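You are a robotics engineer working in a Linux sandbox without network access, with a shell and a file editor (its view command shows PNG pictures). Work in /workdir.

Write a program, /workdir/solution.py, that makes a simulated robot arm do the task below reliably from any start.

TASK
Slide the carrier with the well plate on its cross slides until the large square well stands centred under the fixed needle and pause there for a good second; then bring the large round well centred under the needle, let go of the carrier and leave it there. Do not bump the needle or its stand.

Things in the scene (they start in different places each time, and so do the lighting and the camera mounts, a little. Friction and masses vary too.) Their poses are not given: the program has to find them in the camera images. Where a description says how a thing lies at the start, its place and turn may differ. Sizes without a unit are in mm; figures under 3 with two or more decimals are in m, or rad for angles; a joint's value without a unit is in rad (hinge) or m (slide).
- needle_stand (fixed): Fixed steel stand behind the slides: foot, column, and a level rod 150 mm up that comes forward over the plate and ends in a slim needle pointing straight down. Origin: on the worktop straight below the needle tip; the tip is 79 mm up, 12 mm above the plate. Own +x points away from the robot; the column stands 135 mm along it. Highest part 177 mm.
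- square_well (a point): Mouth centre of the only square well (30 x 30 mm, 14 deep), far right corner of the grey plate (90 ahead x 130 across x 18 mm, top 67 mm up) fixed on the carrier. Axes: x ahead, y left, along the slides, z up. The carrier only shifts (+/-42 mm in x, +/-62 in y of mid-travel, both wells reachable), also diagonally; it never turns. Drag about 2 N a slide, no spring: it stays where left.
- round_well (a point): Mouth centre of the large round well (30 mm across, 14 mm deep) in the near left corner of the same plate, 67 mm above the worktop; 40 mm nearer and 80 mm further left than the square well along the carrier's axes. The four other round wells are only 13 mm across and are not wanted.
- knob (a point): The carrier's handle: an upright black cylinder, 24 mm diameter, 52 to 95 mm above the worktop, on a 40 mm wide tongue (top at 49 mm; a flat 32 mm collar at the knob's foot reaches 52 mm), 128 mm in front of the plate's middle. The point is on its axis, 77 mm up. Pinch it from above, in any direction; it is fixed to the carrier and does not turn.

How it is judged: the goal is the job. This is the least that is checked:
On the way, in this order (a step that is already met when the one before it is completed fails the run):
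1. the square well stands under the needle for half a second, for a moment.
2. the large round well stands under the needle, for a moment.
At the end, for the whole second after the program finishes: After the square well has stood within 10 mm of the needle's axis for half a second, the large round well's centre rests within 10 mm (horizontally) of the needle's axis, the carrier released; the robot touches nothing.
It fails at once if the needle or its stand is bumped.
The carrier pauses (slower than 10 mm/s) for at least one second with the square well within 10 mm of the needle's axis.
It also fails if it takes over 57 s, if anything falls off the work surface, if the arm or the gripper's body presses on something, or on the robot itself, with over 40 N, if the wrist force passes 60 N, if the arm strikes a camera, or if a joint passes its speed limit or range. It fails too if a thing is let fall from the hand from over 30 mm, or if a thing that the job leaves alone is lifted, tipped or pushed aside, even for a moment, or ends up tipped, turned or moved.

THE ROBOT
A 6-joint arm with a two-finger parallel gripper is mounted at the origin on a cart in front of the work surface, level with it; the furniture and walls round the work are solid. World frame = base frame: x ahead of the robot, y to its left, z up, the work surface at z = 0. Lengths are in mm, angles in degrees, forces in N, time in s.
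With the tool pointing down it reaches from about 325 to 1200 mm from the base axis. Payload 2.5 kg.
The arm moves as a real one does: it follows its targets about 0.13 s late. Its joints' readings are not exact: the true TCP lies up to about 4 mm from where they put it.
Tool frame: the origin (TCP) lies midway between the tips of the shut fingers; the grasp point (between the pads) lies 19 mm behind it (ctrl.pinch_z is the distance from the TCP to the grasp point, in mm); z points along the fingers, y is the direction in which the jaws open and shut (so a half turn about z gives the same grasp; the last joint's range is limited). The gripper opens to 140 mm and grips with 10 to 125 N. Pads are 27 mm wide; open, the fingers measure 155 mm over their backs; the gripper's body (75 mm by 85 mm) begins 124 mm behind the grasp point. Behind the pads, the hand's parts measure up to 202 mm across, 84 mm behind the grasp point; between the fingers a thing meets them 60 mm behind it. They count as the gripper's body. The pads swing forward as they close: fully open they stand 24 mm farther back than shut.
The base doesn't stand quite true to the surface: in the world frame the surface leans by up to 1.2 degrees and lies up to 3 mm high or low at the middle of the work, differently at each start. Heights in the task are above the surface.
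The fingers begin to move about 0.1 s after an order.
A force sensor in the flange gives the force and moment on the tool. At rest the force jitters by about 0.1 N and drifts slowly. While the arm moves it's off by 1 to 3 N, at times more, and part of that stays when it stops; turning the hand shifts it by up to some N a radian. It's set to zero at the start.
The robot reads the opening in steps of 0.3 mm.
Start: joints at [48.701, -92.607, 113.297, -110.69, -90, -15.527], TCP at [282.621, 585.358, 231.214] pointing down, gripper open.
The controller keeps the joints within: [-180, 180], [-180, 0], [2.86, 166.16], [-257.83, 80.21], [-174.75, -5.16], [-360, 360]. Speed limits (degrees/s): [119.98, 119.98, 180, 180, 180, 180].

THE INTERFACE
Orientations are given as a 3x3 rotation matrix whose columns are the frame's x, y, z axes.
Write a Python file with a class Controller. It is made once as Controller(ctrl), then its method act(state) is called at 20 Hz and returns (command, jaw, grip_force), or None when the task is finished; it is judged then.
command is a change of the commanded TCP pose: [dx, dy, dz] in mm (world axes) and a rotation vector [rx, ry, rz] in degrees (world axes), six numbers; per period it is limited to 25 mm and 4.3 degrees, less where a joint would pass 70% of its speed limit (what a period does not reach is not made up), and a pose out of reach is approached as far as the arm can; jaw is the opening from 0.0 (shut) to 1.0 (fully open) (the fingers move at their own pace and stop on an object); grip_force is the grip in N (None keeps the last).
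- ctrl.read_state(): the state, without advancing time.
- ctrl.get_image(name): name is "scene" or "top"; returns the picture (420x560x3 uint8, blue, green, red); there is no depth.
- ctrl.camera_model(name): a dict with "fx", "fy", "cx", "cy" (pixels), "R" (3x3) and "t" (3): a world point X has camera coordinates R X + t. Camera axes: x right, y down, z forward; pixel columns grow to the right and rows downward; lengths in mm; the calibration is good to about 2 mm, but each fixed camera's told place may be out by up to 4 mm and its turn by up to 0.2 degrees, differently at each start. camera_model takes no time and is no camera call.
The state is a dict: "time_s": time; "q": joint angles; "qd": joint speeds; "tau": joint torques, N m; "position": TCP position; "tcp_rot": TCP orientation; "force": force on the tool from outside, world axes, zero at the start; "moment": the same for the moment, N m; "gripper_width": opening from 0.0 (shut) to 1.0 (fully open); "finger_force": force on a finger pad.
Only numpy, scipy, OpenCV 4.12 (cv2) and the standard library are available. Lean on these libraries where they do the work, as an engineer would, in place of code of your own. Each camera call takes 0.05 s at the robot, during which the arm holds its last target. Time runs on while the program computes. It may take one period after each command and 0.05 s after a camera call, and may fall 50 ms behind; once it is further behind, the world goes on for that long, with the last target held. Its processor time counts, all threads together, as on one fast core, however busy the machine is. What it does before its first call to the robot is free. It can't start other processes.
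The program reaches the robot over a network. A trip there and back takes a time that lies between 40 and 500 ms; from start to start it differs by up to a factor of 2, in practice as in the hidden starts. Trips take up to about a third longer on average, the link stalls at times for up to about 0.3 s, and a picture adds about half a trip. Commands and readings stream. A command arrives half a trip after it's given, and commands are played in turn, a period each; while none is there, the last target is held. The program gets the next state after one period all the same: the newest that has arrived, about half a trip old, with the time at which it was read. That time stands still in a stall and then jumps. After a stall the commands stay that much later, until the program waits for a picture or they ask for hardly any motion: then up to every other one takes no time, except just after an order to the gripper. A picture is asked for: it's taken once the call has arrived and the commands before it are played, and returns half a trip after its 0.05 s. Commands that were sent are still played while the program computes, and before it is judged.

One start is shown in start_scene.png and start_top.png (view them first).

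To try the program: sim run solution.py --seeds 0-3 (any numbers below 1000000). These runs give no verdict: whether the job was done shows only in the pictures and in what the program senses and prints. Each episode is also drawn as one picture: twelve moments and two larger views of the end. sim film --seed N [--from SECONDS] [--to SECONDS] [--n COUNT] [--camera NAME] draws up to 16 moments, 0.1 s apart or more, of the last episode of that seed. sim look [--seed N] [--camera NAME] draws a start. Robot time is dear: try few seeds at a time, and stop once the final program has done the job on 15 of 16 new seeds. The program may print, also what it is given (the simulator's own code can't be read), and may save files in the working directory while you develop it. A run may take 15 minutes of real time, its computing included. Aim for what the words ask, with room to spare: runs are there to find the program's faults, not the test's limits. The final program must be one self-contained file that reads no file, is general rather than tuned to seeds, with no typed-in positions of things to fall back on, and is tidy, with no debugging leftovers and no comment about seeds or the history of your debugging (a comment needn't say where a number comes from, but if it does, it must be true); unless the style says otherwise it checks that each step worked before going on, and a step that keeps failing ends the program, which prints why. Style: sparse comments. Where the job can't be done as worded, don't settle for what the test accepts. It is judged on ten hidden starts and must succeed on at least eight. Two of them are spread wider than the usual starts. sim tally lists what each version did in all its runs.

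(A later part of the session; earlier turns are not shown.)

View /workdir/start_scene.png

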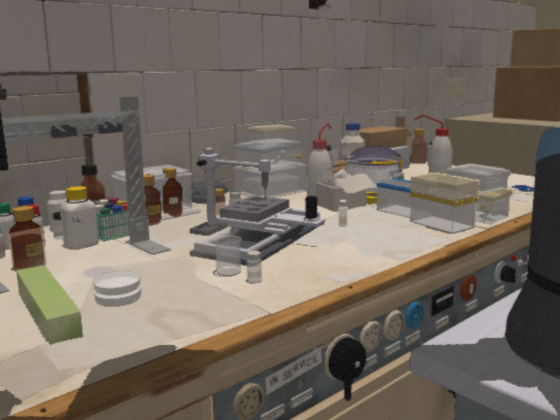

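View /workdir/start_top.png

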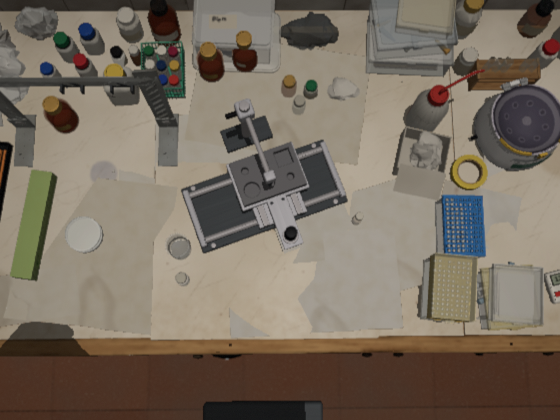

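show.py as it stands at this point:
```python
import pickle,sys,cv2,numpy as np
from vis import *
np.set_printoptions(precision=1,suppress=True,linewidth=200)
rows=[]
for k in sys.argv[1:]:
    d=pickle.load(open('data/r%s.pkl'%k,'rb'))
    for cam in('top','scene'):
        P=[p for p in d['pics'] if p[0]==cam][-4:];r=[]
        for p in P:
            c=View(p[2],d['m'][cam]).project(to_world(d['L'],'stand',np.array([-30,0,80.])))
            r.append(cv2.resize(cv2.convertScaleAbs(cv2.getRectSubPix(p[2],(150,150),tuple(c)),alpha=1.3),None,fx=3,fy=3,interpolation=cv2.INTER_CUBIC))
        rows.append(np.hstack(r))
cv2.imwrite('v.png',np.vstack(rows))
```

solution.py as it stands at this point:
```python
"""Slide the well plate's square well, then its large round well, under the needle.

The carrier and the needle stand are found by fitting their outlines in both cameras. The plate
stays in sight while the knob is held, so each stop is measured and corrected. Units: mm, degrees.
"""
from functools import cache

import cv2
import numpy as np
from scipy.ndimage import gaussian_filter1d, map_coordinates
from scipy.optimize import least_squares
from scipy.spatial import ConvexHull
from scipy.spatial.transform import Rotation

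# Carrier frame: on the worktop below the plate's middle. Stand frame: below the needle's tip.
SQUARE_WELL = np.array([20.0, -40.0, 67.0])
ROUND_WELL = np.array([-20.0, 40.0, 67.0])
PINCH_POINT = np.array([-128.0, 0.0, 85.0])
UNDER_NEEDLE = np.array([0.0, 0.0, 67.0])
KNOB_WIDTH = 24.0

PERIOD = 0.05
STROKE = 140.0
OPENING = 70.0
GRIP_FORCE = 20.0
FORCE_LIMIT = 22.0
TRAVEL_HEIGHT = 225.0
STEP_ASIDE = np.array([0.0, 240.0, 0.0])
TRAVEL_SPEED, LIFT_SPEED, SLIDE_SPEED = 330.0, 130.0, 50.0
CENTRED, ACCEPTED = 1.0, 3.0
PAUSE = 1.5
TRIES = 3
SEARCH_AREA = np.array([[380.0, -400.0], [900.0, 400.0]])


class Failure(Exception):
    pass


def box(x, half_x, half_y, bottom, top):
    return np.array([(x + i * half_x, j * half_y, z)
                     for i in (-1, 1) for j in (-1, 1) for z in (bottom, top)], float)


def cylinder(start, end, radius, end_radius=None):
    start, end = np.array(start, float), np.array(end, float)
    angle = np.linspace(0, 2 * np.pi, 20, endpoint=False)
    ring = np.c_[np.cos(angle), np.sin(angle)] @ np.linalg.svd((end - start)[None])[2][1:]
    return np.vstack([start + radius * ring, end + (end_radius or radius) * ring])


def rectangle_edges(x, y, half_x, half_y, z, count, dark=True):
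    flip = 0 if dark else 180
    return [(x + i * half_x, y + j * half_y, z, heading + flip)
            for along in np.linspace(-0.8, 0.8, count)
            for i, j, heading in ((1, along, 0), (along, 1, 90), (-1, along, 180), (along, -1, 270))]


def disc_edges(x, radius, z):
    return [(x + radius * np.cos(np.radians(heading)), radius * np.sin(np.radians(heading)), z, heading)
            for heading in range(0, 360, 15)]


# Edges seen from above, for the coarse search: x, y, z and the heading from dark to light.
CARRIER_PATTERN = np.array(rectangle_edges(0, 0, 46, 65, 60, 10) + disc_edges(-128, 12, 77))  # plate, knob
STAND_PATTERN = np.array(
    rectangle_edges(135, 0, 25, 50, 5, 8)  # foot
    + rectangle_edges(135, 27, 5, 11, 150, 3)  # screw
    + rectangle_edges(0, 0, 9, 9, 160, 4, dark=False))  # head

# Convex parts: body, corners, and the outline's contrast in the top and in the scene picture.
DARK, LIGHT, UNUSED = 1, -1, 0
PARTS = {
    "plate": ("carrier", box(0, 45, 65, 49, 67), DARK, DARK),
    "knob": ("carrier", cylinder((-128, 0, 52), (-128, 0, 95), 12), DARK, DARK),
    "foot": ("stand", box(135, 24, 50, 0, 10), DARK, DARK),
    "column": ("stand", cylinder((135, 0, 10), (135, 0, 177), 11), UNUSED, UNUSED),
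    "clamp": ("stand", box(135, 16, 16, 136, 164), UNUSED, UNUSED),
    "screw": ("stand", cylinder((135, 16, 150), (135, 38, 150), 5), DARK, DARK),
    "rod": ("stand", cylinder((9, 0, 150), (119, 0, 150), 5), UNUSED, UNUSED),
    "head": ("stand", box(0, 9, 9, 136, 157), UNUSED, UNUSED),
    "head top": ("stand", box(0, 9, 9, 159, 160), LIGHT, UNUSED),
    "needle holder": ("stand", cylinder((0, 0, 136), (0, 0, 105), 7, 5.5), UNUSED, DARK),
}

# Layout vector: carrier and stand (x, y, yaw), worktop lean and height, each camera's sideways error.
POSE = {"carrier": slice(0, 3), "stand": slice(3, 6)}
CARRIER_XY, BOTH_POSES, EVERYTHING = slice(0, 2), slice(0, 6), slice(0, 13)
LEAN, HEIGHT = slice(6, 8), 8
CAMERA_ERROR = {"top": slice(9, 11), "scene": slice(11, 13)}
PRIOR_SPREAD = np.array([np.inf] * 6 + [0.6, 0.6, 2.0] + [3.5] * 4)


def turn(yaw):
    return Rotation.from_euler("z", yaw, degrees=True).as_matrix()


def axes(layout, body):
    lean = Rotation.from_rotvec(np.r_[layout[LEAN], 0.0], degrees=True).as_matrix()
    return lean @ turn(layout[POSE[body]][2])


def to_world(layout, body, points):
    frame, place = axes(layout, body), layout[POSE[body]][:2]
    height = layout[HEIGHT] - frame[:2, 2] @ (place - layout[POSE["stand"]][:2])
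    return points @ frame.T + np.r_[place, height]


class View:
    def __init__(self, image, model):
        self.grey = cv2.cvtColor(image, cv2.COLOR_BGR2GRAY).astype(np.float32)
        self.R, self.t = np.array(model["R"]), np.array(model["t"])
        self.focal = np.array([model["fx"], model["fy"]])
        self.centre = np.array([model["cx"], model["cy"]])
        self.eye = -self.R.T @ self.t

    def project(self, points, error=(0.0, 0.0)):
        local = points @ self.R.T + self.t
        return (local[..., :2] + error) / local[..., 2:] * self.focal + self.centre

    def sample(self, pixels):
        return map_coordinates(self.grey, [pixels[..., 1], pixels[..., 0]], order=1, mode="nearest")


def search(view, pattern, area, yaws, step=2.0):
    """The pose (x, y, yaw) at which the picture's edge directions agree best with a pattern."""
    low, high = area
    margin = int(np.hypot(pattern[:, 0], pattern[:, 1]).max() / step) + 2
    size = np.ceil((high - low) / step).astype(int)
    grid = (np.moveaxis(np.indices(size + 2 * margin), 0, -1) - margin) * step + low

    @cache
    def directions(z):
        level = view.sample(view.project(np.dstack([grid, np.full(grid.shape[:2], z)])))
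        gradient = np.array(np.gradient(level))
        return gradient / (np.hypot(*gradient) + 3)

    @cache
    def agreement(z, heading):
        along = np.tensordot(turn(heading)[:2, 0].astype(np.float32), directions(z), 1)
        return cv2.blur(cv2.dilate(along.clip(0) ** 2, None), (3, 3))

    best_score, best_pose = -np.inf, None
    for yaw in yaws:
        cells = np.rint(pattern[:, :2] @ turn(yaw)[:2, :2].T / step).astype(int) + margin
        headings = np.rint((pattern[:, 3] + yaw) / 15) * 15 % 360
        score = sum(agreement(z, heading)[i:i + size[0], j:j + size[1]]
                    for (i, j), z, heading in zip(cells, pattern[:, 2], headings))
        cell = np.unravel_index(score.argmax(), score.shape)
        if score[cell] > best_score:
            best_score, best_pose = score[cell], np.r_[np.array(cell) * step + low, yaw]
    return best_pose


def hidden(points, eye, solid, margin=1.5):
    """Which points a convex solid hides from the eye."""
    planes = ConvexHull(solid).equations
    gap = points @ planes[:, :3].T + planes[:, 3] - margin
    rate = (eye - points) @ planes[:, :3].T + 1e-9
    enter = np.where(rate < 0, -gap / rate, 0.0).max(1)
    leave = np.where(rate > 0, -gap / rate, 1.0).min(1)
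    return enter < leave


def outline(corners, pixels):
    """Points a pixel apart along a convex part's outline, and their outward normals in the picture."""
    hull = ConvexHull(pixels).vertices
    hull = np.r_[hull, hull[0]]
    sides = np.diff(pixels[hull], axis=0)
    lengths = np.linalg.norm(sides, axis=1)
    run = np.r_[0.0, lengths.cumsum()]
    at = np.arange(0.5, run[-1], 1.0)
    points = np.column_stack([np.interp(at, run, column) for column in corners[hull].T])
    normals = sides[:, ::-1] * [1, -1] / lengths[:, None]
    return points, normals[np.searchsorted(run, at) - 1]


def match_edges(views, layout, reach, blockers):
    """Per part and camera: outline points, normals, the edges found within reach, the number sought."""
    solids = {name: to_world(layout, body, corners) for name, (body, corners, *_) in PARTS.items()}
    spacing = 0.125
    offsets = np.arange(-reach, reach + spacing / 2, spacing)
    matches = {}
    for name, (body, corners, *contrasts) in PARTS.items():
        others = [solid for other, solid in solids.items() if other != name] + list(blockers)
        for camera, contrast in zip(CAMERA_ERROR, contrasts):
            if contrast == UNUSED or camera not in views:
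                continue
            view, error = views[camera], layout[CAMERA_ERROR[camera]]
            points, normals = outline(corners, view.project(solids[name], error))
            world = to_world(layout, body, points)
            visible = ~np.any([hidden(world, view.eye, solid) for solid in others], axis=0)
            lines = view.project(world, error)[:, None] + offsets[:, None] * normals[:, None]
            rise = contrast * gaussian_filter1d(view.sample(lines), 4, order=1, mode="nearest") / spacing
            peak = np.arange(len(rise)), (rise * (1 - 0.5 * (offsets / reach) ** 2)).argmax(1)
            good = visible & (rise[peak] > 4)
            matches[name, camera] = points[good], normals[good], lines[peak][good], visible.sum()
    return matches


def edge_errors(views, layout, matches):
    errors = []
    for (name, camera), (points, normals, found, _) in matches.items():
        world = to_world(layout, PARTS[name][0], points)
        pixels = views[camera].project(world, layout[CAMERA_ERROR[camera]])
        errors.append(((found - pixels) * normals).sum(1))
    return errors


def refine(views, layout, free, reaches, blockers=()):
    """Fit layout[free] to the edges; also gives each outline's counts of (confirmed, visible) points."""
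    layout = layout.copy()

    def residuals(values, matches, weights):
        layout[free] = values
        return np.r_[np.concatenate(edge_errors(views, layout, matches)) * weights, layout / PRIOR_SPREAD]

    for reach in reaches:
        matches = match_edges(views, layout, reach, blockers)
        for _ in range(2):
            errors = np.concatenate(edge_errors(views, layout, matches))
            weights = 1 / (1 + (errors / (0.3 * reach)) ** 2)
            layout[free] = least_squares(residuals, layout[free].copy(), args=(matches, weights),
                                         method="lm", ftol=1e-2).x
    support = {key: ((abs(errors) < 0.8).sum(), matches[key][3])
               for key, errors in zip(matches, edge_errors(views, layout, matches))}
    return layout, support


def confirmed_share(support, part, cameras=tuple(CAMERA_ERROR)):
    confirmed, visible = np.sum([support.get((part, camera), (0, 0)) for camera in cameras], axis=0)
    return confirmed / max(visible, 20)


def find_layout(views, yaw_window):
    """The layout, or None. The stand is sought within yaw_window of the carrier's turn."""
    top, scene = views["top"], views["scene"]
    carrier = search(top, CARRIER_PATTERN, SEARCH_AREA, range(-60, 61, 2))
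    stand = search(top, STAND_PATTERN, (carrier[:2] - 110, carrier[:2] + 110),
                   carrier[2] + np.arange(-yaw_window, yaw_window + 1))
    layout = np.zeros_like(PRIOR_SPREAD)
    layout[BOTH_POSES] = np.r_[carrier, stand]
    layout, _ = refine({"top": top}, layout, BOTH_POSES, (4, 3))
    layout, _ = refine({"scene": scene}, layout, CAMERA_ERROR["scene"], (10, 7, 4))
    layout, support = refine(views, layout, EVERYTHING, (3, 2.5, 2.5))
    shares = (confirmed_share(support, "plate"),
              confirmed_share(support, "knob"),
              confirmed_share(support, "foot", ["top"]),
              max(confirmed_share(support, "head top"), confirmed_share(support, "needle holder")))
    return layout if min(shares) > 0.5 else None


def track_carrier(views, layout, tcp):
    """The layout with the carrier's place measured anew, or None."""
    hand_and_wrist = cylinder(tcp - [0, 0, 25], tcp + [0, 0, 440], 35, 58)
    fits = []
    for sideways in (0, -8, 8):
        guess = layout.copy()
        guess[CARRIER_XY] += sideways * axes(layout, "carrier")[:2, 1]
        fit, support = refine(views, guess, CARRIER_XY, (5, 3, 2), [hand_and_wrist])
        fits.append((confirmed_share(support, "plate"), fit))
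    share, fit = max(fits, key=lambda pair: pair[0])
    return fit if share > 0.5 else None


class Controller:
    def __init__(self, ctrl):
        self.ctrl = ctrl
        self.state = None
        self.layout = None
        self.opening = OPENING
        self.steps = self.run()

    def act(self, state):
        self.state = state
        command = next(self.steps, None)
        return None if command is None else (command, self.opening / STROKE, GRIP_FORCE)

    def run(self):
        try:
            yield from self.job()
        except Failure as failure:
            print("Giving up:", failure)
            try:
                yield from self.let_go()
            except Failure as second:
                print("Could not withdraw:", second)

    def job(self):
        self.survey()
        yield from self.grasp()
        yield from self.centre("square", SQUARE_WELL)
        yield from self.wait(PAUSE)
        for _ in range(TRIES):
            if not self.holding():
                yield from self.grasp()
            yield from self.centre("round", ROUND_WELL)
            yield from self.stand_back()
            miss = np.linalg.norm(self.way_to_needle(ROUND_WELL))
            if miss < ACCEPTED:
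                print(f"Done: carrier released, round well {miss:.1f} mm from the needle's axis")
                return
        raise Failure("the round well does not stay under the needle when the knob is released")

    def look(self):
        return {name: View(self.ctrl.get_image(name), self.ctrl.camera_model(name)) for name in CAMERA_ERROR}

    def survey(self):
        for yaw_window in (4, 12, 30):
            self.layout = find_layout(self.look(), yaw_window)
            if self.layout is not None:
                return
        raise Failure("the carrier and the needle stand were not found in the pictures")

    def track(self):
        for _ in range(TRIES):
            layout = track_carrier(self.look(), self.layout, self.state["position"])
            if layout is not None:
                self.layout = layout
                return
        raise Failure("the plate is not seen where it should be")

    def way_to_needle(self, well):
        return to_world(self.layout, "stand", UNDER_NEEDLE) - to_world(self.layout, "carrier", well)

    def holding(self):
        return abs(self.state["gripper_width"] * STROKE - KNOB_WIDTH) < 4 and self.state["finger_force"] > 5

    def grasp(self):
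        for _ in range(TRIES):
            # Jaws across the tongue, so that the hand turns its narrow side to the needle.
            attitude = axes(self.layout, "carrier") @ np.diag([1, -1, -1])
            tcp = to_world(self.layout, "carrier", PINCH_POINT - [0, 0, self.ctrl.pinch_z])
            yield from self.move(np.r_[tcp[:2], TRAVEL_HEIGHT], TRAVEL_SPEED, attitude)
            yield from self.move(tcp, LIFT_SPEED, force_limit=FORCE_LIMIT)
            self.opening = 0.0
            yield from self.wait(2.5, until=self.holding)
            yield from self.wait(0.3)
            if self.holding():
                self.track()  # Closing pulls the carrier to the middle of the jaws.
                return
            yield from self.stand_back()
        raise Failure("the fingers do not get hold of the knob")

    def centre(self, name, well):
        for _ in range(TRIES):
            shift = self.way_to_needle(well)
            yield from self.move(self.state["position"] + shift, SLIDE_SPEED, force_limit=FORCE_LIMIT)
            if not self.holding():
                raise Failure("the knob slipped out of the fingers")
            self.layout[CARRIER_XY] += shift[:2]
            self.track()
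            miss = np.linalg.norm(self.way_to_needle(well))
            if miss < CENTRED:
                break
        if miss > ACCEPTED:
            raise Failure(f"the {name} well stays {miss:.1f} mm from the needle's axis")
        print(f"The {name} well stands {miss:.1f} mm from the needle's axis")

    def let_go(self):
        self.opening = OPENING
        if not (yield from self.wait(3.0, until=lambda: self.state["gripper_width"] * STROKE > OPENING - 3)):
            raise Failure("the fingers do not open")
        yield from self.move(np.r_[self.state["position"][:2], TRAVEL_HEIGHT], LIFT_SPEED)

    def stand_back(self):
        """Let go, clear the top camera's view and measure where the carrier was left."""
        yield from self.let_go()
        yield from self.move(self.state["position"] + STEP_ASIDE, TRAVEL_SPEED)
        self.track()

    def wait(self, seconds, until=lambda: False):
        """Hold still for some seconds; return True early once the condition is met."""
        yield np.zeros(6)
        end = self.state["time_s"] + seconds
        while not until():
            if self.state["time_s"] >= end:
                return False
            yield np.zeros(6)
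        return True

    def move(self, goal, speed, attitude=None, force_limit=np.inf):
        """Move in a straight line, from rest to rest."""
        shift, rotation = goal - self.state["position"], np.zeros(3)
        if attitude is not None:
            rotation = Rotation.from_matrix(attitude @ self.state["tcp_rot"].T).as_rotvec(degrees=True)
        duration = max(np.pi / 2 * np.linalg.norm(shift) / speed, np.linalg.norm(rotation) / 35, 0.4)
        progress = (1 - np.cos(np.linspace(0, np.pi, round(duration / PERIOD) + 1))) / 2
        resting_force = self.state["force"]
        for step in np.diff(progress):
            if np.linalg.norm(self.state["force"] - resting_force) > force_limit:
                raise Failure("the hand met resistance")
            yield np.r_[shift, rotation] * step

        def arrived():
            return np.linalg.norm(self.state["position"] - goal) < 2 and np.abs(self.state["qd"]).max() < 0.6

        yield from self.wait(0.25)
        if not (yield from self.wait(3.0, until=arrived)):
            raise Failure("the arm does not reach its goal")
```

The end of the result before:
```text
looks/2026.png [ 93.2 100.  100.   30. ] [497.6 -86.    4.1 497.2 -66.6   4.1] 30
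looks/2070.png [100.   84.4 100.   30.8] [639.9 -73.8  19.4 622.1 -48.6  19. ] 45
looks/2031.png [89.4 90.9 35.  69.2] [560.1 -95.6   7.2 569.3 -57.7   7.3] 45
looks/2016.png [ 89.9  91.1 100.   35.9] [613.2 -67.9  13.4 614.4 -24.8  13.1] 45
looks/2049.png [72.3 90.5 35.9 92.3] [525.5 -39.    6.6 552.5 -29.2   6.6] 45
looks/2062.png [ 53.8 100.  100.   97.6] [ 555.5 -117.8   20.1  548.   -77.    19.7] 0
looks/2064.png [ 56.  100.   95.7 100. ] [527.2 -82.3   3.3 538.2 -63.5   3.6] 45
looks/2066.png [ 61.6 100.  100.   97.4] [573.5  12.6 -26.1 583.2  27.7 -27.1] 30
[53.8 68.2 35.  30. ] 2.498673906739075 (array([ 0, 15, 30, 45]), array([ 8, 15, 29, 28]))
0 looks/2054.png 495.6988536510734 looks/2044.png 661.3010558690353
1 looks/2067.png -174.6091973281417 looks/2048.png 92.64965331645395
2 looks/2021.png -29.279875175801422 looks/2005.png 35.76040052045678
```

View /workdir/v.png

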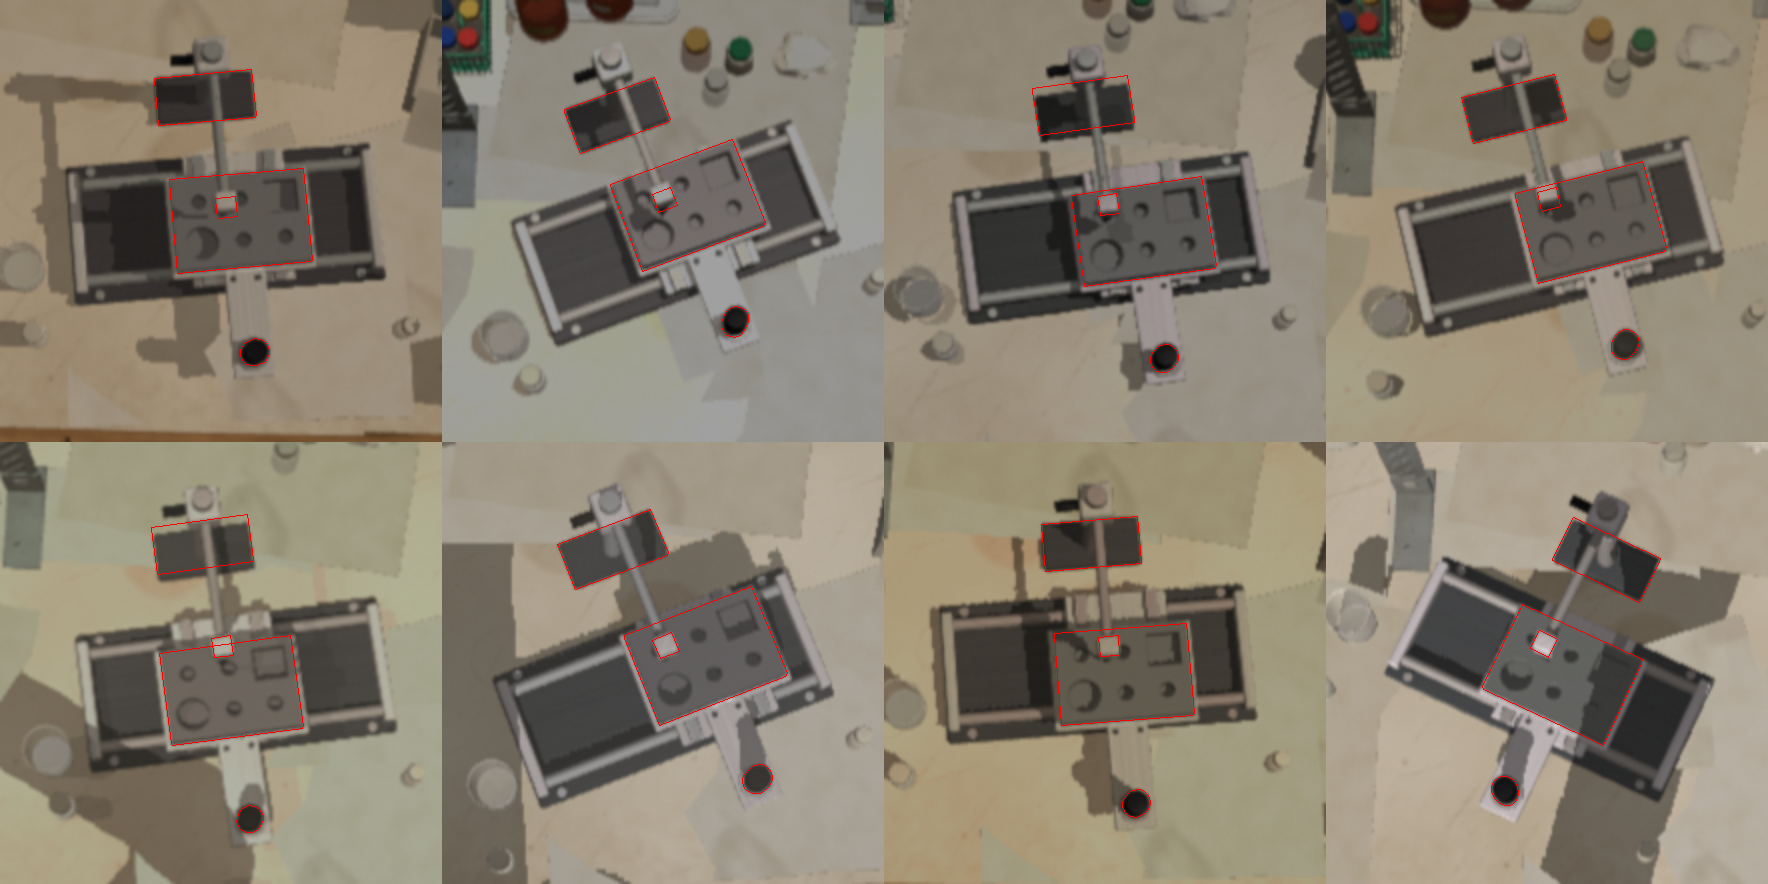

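```bash
cd /workdir; cat solution.py wrap.py > dev.py; rm out.txt; for s in 2049 2062 2064 2066; do sim run dev.py --seeds $s | grep -v -e drawn -e '^1 run' | tee -a out.txt; done; OMP_NUM_THREADS=1 python3 t5.py $(grep -o 'log [0-9]*' out.txt | cut -c5-)
```

View /workdir/v.png

```text
seed 2049: ran (22.59 s, 1.51 s of it while the program computed)
  peaks (forces smoothed over 0.04 s; joint_speed as a share of its limit): {'wrist_N': 8.78, 'joint_speed': 0.4}
  printed:
    The square well stands 0.4 mm from the needle's axis
    The round well stands 0.6 mm from the needle's axis
    Done: carrier released, round well 0.7 mm from the needle's axis
    log 1988983
seed 2062: ran (25.69 s, 1.93 s of it while the program computed)
  peaks (forces smoothed over 0.04 s; joint_speed as a share of its limit): {'wrist_N': 6.28, 'joint_speed': 0.4}
  printed:
    The square well stands 0.2 mm from the needle's axis
    The round well stands 0.6 mm from the needle's axis
    Done: carrier released, round well 0.6 mm from the needle's axis
    log 1955625
seed 2064: ran (24.76 s, 1.79 s of it while the program computed)
  peaks (forces smoothed over 0.04 s; joint_speed as a share of its limit): {'wrist_N': 5.25, 'joint_speed': 0.4}
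  printed:
    The square well stands 0.4 mm from the needle's axis
    The round well stands 0.3 mm from the needle's axis
    Done: carrier released, round well 1.5 mm from the needle's axis
    log 2704448
seed 2066: ran (25.25 s, 2.14 s of it while the program computed)
  peaks (forces smoothed over 0.04 s; joint_speed as a share of its limit): {'wrist_N': 7.9, 'joint_speed': 0.34}
  printed:
    The square well stands 0.5 mm from the needle's axis
    The round well stands 0.8 mm from the needle's axis
    Done: carrier released, round well 0.2 mm from the needle's axis
    log 1986464
1988983 [567.5 -29.5   9.1 588.4 -19.3   8.8   0.8  -0.6  -2.   -3.5   3.5   1.1  -1.3]
  t 7.5 [ 0.6 -3.4] [ 81 104 154 155] 0.91
  t 10.2 [-0.4 -0.1] [ 69  94 153 158] 0.88
  t 15.6 [0.6 0.2] [ 64  75 147 148] 0.95
  t 20.5 [0.  0.1] [184 220 134 167] 0.82
  still while holding [[7.0917, 8.4667], [10.1083, 12.725], [15.4083, 16.4583]]
1955625 [567.3 -98.2  19.5 560.5 -57.1  19.   -0.1   0.3  -2.   -2.9   0.3   2.3   2.5]
  t 8.0 [ 0.4 -0.9] [138 177 151 157] 0.87
  t 11.6 [-0.1 -1. ] [118 155 162 170] 0.86
  t 13.1 [-0.2 -0.2] [120 156 162 170] 0.87
  t 18.6 [0.6 0.1] [150 163 151 157] 0.94
  t 23.6 [ 0.  -0.1] [149 225 116 157] 0.69
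  still while holding [[7.5917, 8.9], [11.4583, 12.75], [12.8083, 15.7083], [18.4, 19.5167]]
2704448 [556.8 -76.5   6.4 565.1 -58.2   6.3  -0.8  -0.3   0.8  -5.8   3.6   2.   -6.3]
  t 7.6 [ 0.8 -5.6] [ 60 145 104 152] 0.55
  t 10.7 [-0.3 -0.3] [ 56 132 152 156] 0.72
  t 16.1 [2.  0.8] [ 79 140  99 147] 0.62
  t 17.6 [-0.1 -0.3] [ 60 140  98 147] 0.55
  t 22.7 [-1.3  0.1] [130 221 116 168] 0.63
  still while holding [[7.1417, 8.55], [10.4917, 13.2417], [15.9333, 17.0833], [17.3833, 18.5083]]
1986464 [579.6  26.6 -23.4 589.   41.3 -23.9   0.2   0.3  -1.1  -2.5   2.7   0.3  -0.9]
  t 6.8 [-0.8 -1.7] [124 155  88  88] 0.87
  t 10.0 [1.1 1.9] [137 172  84  86] 0.86
  t 11.5 [-0.9 -1.8] [134 173  82  84] 0.84
  t 12.9 [-0.3 -0.4] [131 174  81  83] 0.82
  t 18.3 [0.  0.8] [122 142  89  89] 0.91
  t 23.1 [-0.1 -0.6] [199 219 155 163] 0.93
  still while holding [[6.3667, 7.9333], [9.825, 11.0417], [11.2917, 12.4333], [12.7417, 15.475], [18.1333, 19.2083]]
```

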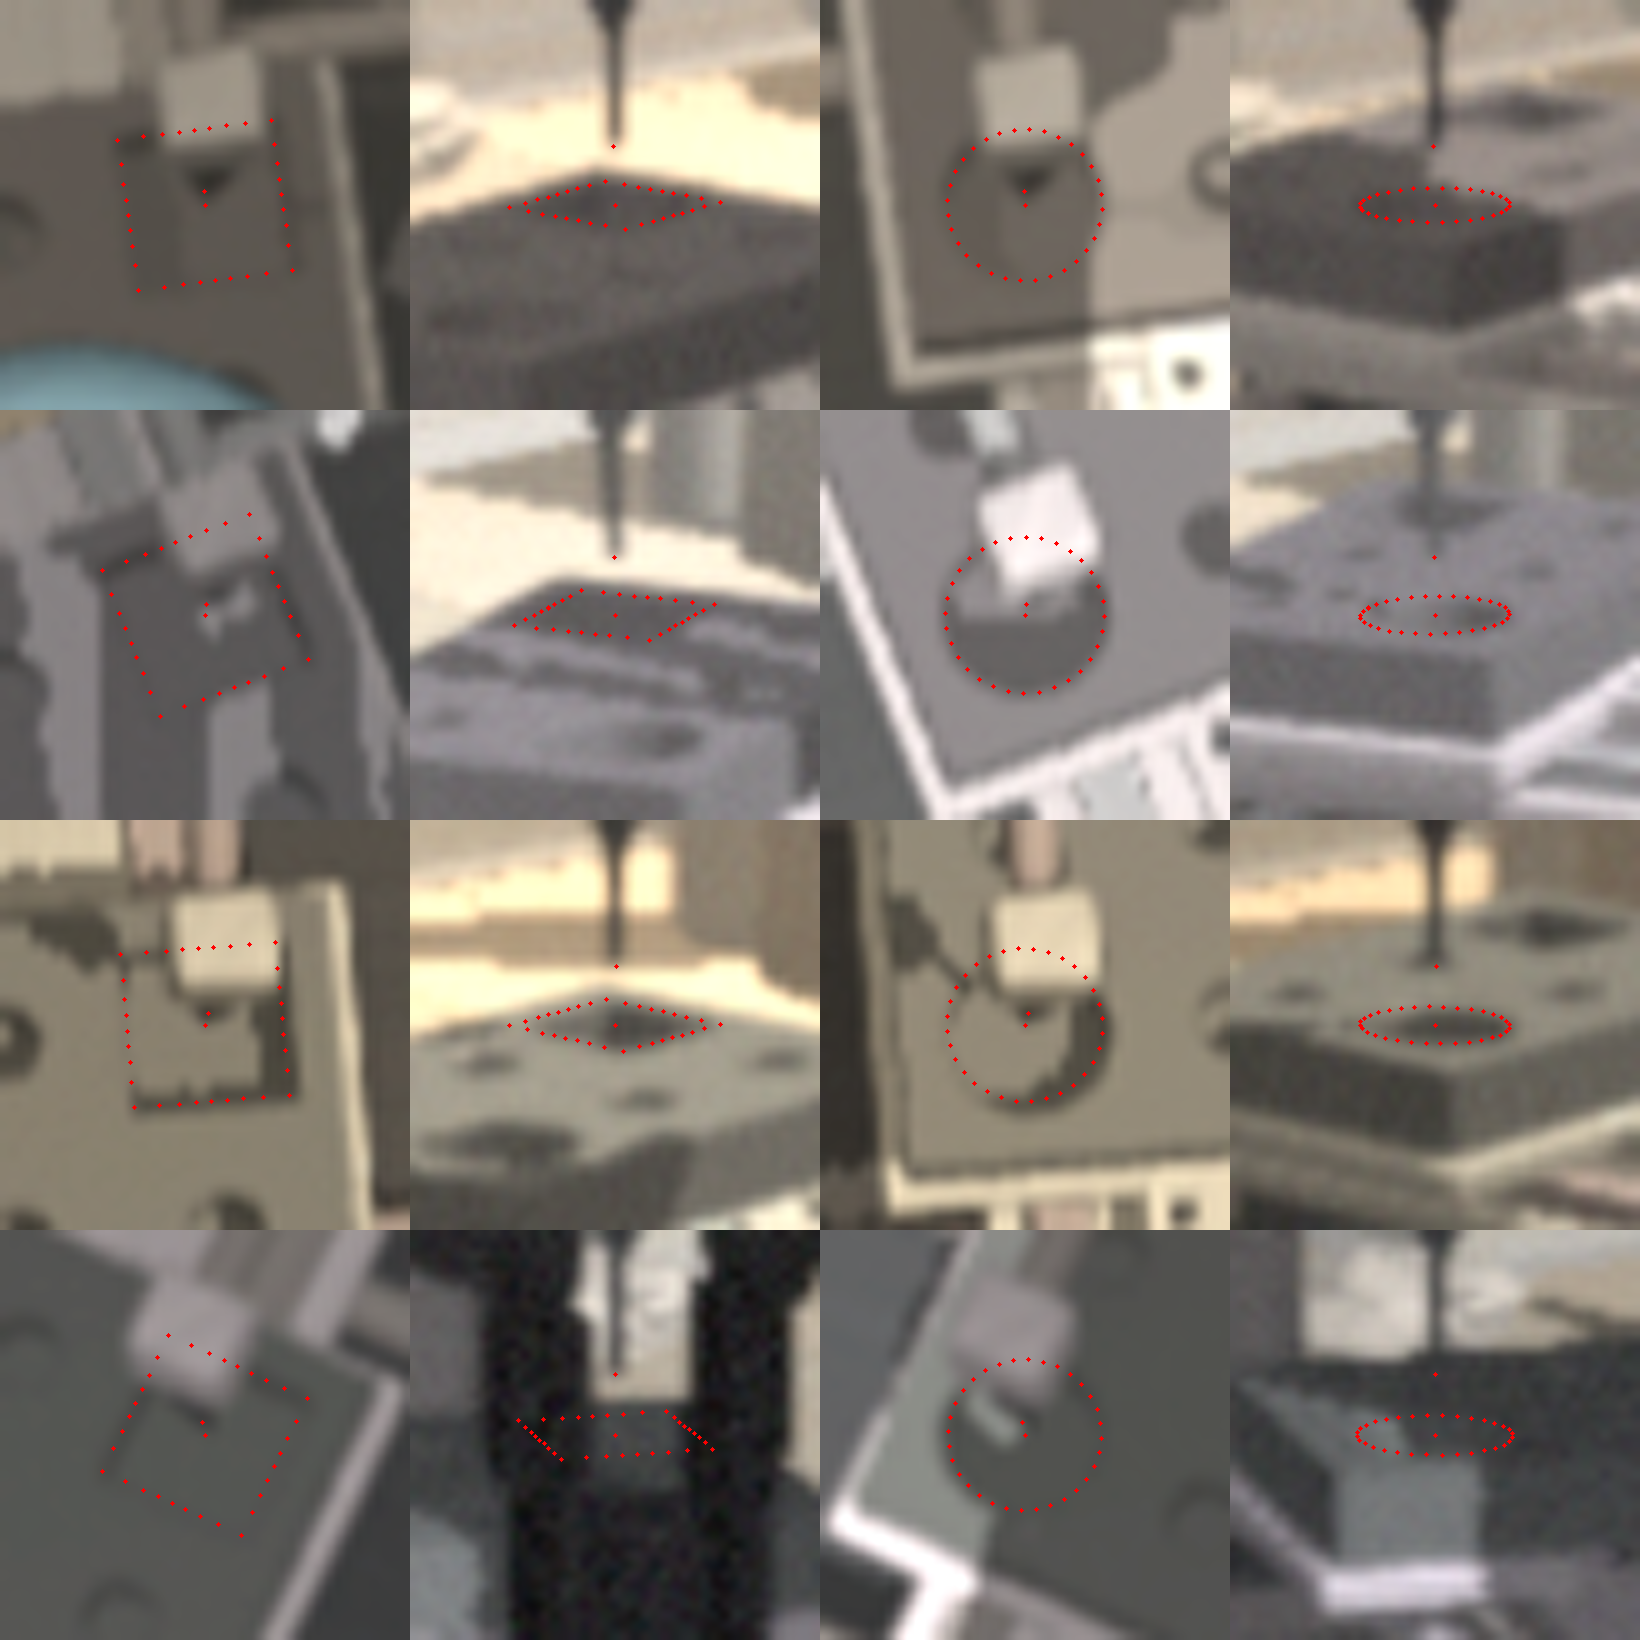

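```bash
cd /workdir; cat > t10.py <<'E'
from solution import *
import pickle
from multiprocessing import Pool
np.set_printoptions(precision=2,suppress=True,linewidth=200)
def one(k):
    rng=np.random.default_rng(k);d=pickle.load(open('data/r%s.pkl'%k,'rb'));P=d['pics'];o=[]
    for i in range(2,len(P),2):
        V={p[0]:View(p[2],d['m'][p[0]]) for p in P[i:i+2]};tcp=P[i][3]['position'];B=[cylinder(tcp - [0, 0, 25], tcp + [0, 0, 440], 35, 58)]
        N=track_carrier(V,P[i][4],tcp)
        for j in range(14):
            G=N.copy();a=rng.uniform(0,6.3);G[:2]+=(j>0)*rng.uniform(12,35)*np.array([np.cos(a),np.sin(a)])
            F,_=refine(V,G,CARRIER_XY,(5,3,2),B);M=match_edges(V,F,2,B);E=dict(zip(M,edge_errors(V,F,M)))
            e=abs(np.r_[E['plate','top'],E['plate','scene']]);n=M['plate','top'][3]+M['plate','scene'][3]
            o.append([np.linalg.norm(F-N)]+[(e<t).sum()/n for t in(.8,1.2,1.5)])
    return o
A=np.vstack(Pool(4).map(one,[357106,467564,483377,1988983,1955625,2704448,1986464]))
g=A[A[:,0]<1.5,1:];b=A[A[:,0]>5,1:];print(len(A),len(g),len(b));print('right min',g.min(0));print('wrong 50/95/100',np.percentile(b,[50,95,100],axis=0))
E
OMP_NUM_THREADS=1 OPENBLAS_NUM_THREADS=1 python3 t10.py
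```

```text
476 39 430
right min [0.55 0.58 0.64]
wrong 50/95/100 [[0.33 0.43 0.53]
 [0.57 0.69 0.78]
 [0.72 0.83 0.93]]
```

```bash
cd /workdir; cat >> t10.py <<'E'
print(np.array([(a[0,1],a[a[:,0]>4,1].max()) for a in A.reshape(-1,14,4)]).T)
print('least lead',min(a[0,1]-a[a[:,0]>4,1].max() for a in A.reshape(-1,14,4)))
E
sed -i 's/uniform(12,35)/uniform(5,22)/' t10.py; OMP_NUM_THREADS=1 OPENBLAS_NUM_THREADS=1 python3 t10.py
```

```text
476 159 290
right min [0.55 0.58 0.63]
wrong 50/95/100 [[0.44 0.55 0.64]
 [0.62 0.74 0.83]
 [0.75 0.85 0.93]]
[[0.84 0.89 0.89 0.86 0.88 0.9  0.92 0.91 0.87 0.74 0.74 0.87 0.86 0.79 0.91 0.88 0.95 0.82 0.86 0.86 0.87 0.94 0.69 0.55 0.72 0.63 0.56 0.63 0.87 0.84 0.84 0.82 0.91 0.92]
 [0.58 0.56 0.55 0.64 0.57 0.59 0.62 0.63 0.69 0.53 0.55 0.69 0.75 0.75 0.61 0.6  0.57 0.5  0.58 0.51 0.53 0.5  0.5  0.45 0.45 0.42 0.55 0.42 0.56 0.58 0.59 0.52 0.54 0.65]]
least lead 0.014971875706080384
```

```bash
cd /workdir; python3 - <<'E'
s=open('solution.py').read()
def rep(a,b):
    global s
    assert s.count(a)==1,a
    s=s.replace(a,b)
rep('''SEARCH_AREA =''','''JAW_PULLS = (0.0, -8.0, 8.0)
LEAST_CONFIRMED = 0.4
SEARCH_AREA =''')
rep('min(shares) > 0.5','min(shares) > LEAST_CONFIRMED')
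rep('share > 0.5','share > LEAST_CONFIRMED')
rep('''def track_carrier(views, layout, tcp):
    """The layout with the carrier's place measured anew, or None."""''','''def track_carrier(views, layout, tcp, pulls):
    """The layout with the carrier's place measured anew, or None. Each pull is a sideways guess to try."""''')
rep('for sideways in (0, -8, 8):','for pull in pulls:')
rep('+= sideways *','+= pull *')
rep('def track(self):','def track(self, pulls=(0.0,)):')
rep('self.layout, self.state["position"])','self.layout, self.state["position"], pulls)')
rep('''self.track()  # Closing pulls the carrier to the middle of the jaws.
                return
            yield from self.stand_back()''','''self.track(JAW_PULLS)  # Closing pulls the carrier to the middle of the jaws.
                return
            yield from self.stand_back()
            self.track(JAW_PULLS)''')
rep('''            yield from self.stand_back()
            miss''','''            yield from self.stand_back()
            self.track()
            miss''')
rep('''"""Let go, clear the top camera's view and measure where the carrier was left."""''','''"""Let go and clear the top camera's view of the plate."""''')
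rep('''STEP_ASIDE, TRAVEL_SPEED)
        self.track()
''','''STEP_ASIDE, TRAVEL_SPEED)
''')
open('solution.py','w').write(s)
E
rm -f all.txt; for r in 300-303 304-307 308-311 312-315; do sim run solution.py --seeds $r | grep -v drawn | tee out.txt | tee -a all.txt; [ $(grep -c Done out.txt) = 4 ] || break; done; sim tally | tail -3
python3 - <<'E'
import cv2,glob,numpy as np
T=[]
for s in range(300,316):
    f=glob.glob('/workdir/pics/film_*_%d.png'%s)
    if not f: T.append(np.zeros_like(T[0]));continue
    im=cv2.imread(f[0]);a=im[780:980,205:405];b=im[815:965,600+220:600+370]
    t=np.hstack([cv2.resize(a,(245,245),interpolation=cv2.INTER_CUBIC),cv2.resize(b,(245,245),interpolation=cv2.INTER_CUBIC)]);cv2.putText(t,str(s),(3,16),0,.6,(0,0,255),2);T.append(t)
cv2.imwrite('/workdir/v.png',np.vstack([np.hstack(T[i:i+4]) for i in range(0,16,4)]))
E
```

View /workdir/v.png

```text
seed 300: ran (24.71 s, 1.18 s of it while the program computed)
  peaks (forces smoothed over 0.04 s; joint_speed as a share of its limit): {'wrist_N': 8.72, 'joint_speed': 0.38}
  printed:
    The square well stands 0.8 mm from the needle's axis
    The round well stands 0.2 mm from the needle's axis
    Done: carrier released, round well 0.2 mm from the needle's axis
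seed 301: ran (26.25 s, 1.22 s of it while the program computed)
  peaks (forces smoothed over 0.04 s; joint_speed as a share of its limit): {'wrist_N': 6.38, 'joint_speed': 0.35}
  printed:
    The square well stands 0.2 mm from the needle's axis
    The round well stands 0.4 mm from the needle's axis
    Done: carrier released, round well 0.2 mm from the needle's axis
seed 302: ran (25.28 s, 1.29 s of it while the program computed)
  peaks (forces smoothed over 0.04 s; joint_speed as a share of its limit): {'wrist_N': 9.06, 'joint_speed': 0.41}
  printed:
    The square well stands 0.7 mm from the needle's axis
    The round well stands 2.2 mm from the needle's axis
    Done: carrier released, round well 2.2 mm from the needle's axis
seed 303: ran (23.06 s, 1.12 s of it while the program computed)
  peaks (forces smoothed over 0.04 s; joint_speed as a share of its limit): {'wrist_N': 5.27, 'joint_speed': 0.37}
  printed:
    The square well stands 0.8 mm from the needle's axis
    The round well stands 0.3 mm from the needle's axis
    Done: carrier released, round well 0.6 mm from the needle's axis
4 run
seed 304: ran (23.12 s, 1.11 s of it while the program computed)
  peaks (forces smoothed over 0.04 s; joint_speed as a share of its limit): {'wrist_N': 7.6, 'joint_speed': 0.36}
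  printed:
    The square well stands 0.8 mm from the needle's axis
    The round well stands 0.9 mm from the needle's axis
    Done: carrier released, round well 0.7 mm from the needle's axis
seed 305: ran (25.14 s, 1.03 s of it while the program computed)
  peaks (forces smoothed over 0.04 s; joint_speed as a share of its limit): {'wrist_N': 8.63, 'joint_speed': 0.42}
  printed:
    The square well stands 0.7 mm from the needle's axis
    The round well stands 0.9 mm from the needle's axis
    Done: carrier released, round well 1.0 mm from the needle's axis
seed 306: ran (25.04 s, 1.12 s of it while the program computed)
  peaks (forces smoothed over 0.04 s; joint_speed as a share of its limit): {'wrist_N': 6.75, 'joint_speed': 0.37}
  printed:
    The square well stands 0.1 mm from the needle's axis
    The round well stands 0.3 mm from the needle's axis
    Done: carrier released, round well 0.4 mm from the needle's axis
seed 307: ran (23.88 s, 1.1 s of it while the program computed)
  peaks (forces smoothed over 0.04 s; joint_speed as a share of its limit): {'wrist_N': 3.91, 'joint_speed': 0.36}
  printed:
    The square well stands 0.6 mm from the needle's axis
    The round well stands 0.4 mm from the needle's axis
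    Done: carrier released, round well 0.7 mm from the needle's axis
4 run
seed 308: ran (22.28 s, 1.13 s of it while the program computed)
  peaks (forces smoothed over 0.04 s; joint_speed as a share of its limit): {'wrist_N': 8.57, 'joint_speed': 0.35}
  printed:
    The square well stands 0.7 mm from the needle's axis
    The round well stands 0.9 mm from the needle's axis
    Done: carrier released, round well 0.7 mm from the needle's axis
seed 309: ran (23.65 s, 1.18 s of it while the program computed)
  peaks (forces smoothed over 0.04 s; joint_speed as a share of its limit): {'wrist_N': 8.02, 'joint_speed': 0.38}
  printed:
    The square well stands 0.6 mm from the needle's axis
    The round well stands 0.1 mm from the needle's axis
    Done: carrier released, round well 0.2 mm from the needle's axis
seed 310: ran (22.39 s, 1.08 s of it while the program computed)
  peaks (forces smoothed over 0.04 s; joint_speed as a share of its limit): {'wrist_N': 9.39, 'joint_speed': 0.37}
  printed:
    The square well stands 0.6 mm from the needle's axis
    The round well stands 0.9 mm from the needle's axis
    Done: carrier released, round well 0.8 mm from the needle's axis
seed 311: ran (22.86 s, 1.1 s of it while the program computed)
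  peaks (forces smoothed over 0.04 s; joint_speed as a share of its limit): {'wrist_N': 5.3, 'joint_speed': 0.38}
  printed:
    The square well stands 0.5 mm from the needle's axis
    The round well stands 0.5 mm from the needle's axis
    Done: carrier released, round well 0.4 mm from the needle's axis
4 run
seed 312: ran (22.82 s, 1.09 s of it while the program computed)
  peaks (forces smoothed over 0.04 s; joint_speed as a share of its limit): {'wrist_N': 6.19, 'joint_speed': 0.36}
  printed:
    The square well stands 0.2 mm from the needle's axis
    The round well stands 0.3 mm from the needle's axis
    Done: carrier released, round well 0.4 mm from the needle's axis
seed 313: ran (27.35 s, 1.23 s of it while the program computed)
  peaks (forces smoothed over 0.04 s; joint_speed as a share of its limit): {'wrist_N': 8.1, 'joint_speed': 0.36}
  printed:
    The square well stands 0.1 mm from the needle's axis
    The round well stands 0.2 mm from the needle's axis
    Done: carrier released, round well 0.4 mm from the needle's axis
seed 314: ran (21.85 s, 1.05 s of it while the program computed)
  peaks (forces smoothed over 0.04 s; joint_speed as a share of its limit): {'wrist_N': 7.86, 'joint_speed': 0.37}
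  printed:
    The square well stands 0.1 mm from the needle's axis
    The round well stands 0.7 mm from the needle's axis
    Done: carrier released, round well 0.6 mm from the needle's axis
seed 315: ran (23.47 s, 1.08 s of it while the program computed)
  peaks (forces smoothed over 0.04 s; joint_speed as a share of its limit): {'wrist_N': 7.54, 'joint_speed': 0.42}
  printed:
    The square well stands 1.0 mm from the needle's axis
    The round well stands 0.6 mm from the needle's axis
    Done: carrier released, round well 0.5 mm from the needle's axis
4 run
version 5, solution.py: 12 runs, on seeds 100-111; peak wrist force 8 N, highest fall 0 mm, largest shift of a thing to be left alone 0 mm
version 6, dev.py: 4 runs, on seeds 2049,2062,2064,2066; peak wrist force 9 N, highest fall 0 mm, largest shift of a thing to be left alone 0 mm
version 7, solution.py as it stands: 16 runs, on seeds 300-315; peak wrist force 9 N, highest fall 0 mm, largest shift of a thing to be left alone 0 mm
```

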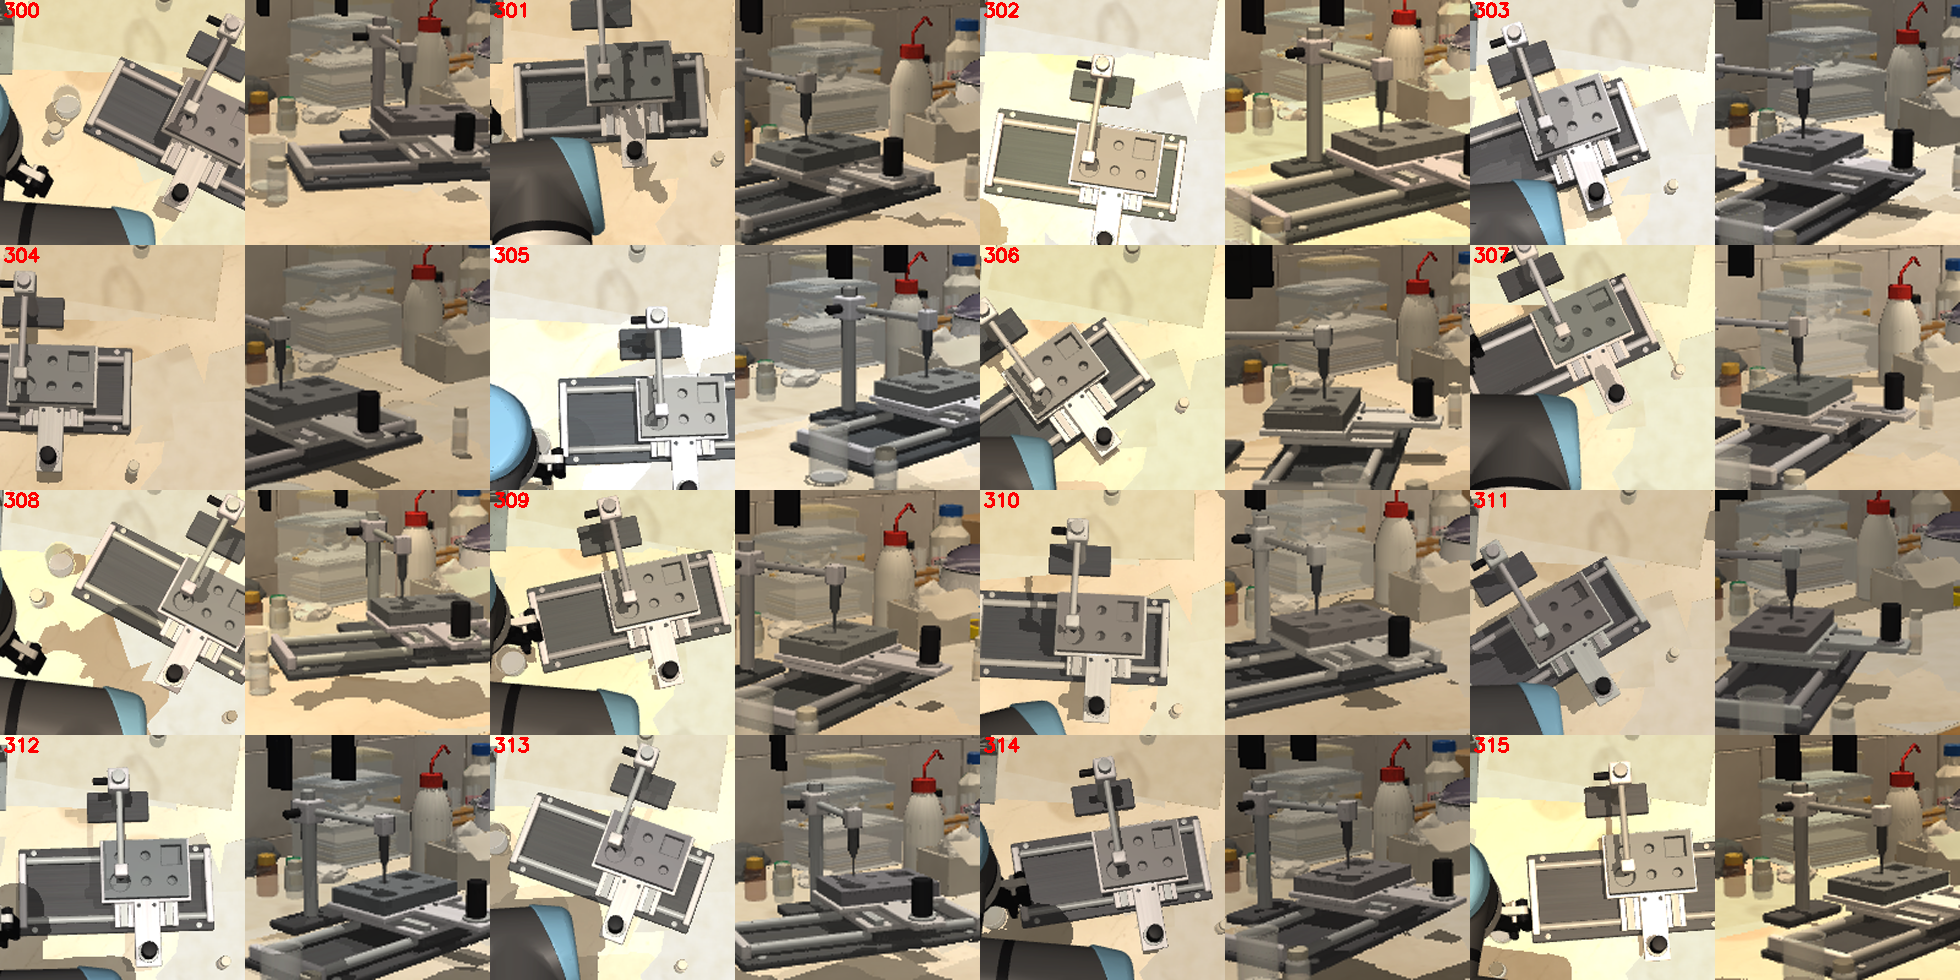

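```bash
cd /workdir; f=$(sim film --seed 302 --from 9 --to 21 --n 12 --camera top | grep -o '/workdir.*png'); mkdir -p dev; mv t[0-9]*.py m1.py m2.py vis.py ctl.py wrap.py dev.py old5.py grab.py rect.py show.py *.pkl *.txt v2.png data looks dev/; rm -rf v.png __pycache__; cp $f dev/f302.png; python3 -m pyflakes solution.py 2>&1 | head -3; grep -n -i -E 'seed|open\(|pickle|imwrite' solution.py; wc -l solution.py; sim tally | tail -1
```

View /workdir/dev/f302.png

```text
403 solution.py
version 7, solution.py as it stands: 16 runs, on seeds 300-315; peak wrist force 9 N, highest fall 0 mm, largest shift of a thing to be left alone 0 mm
```

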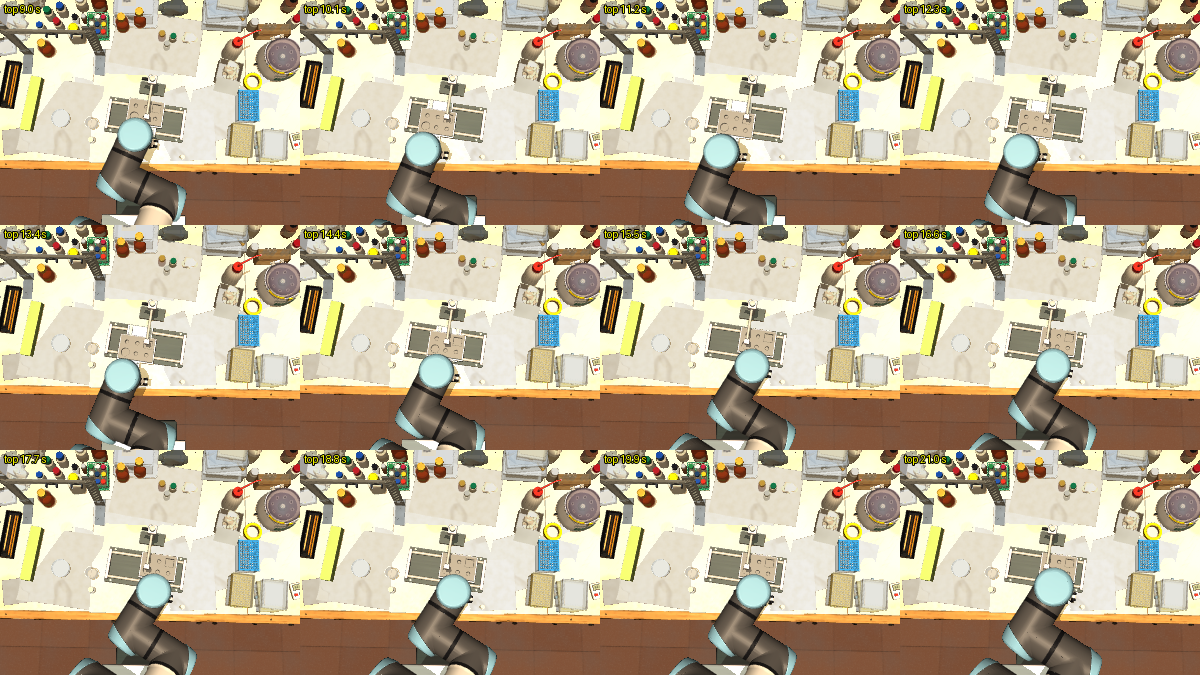

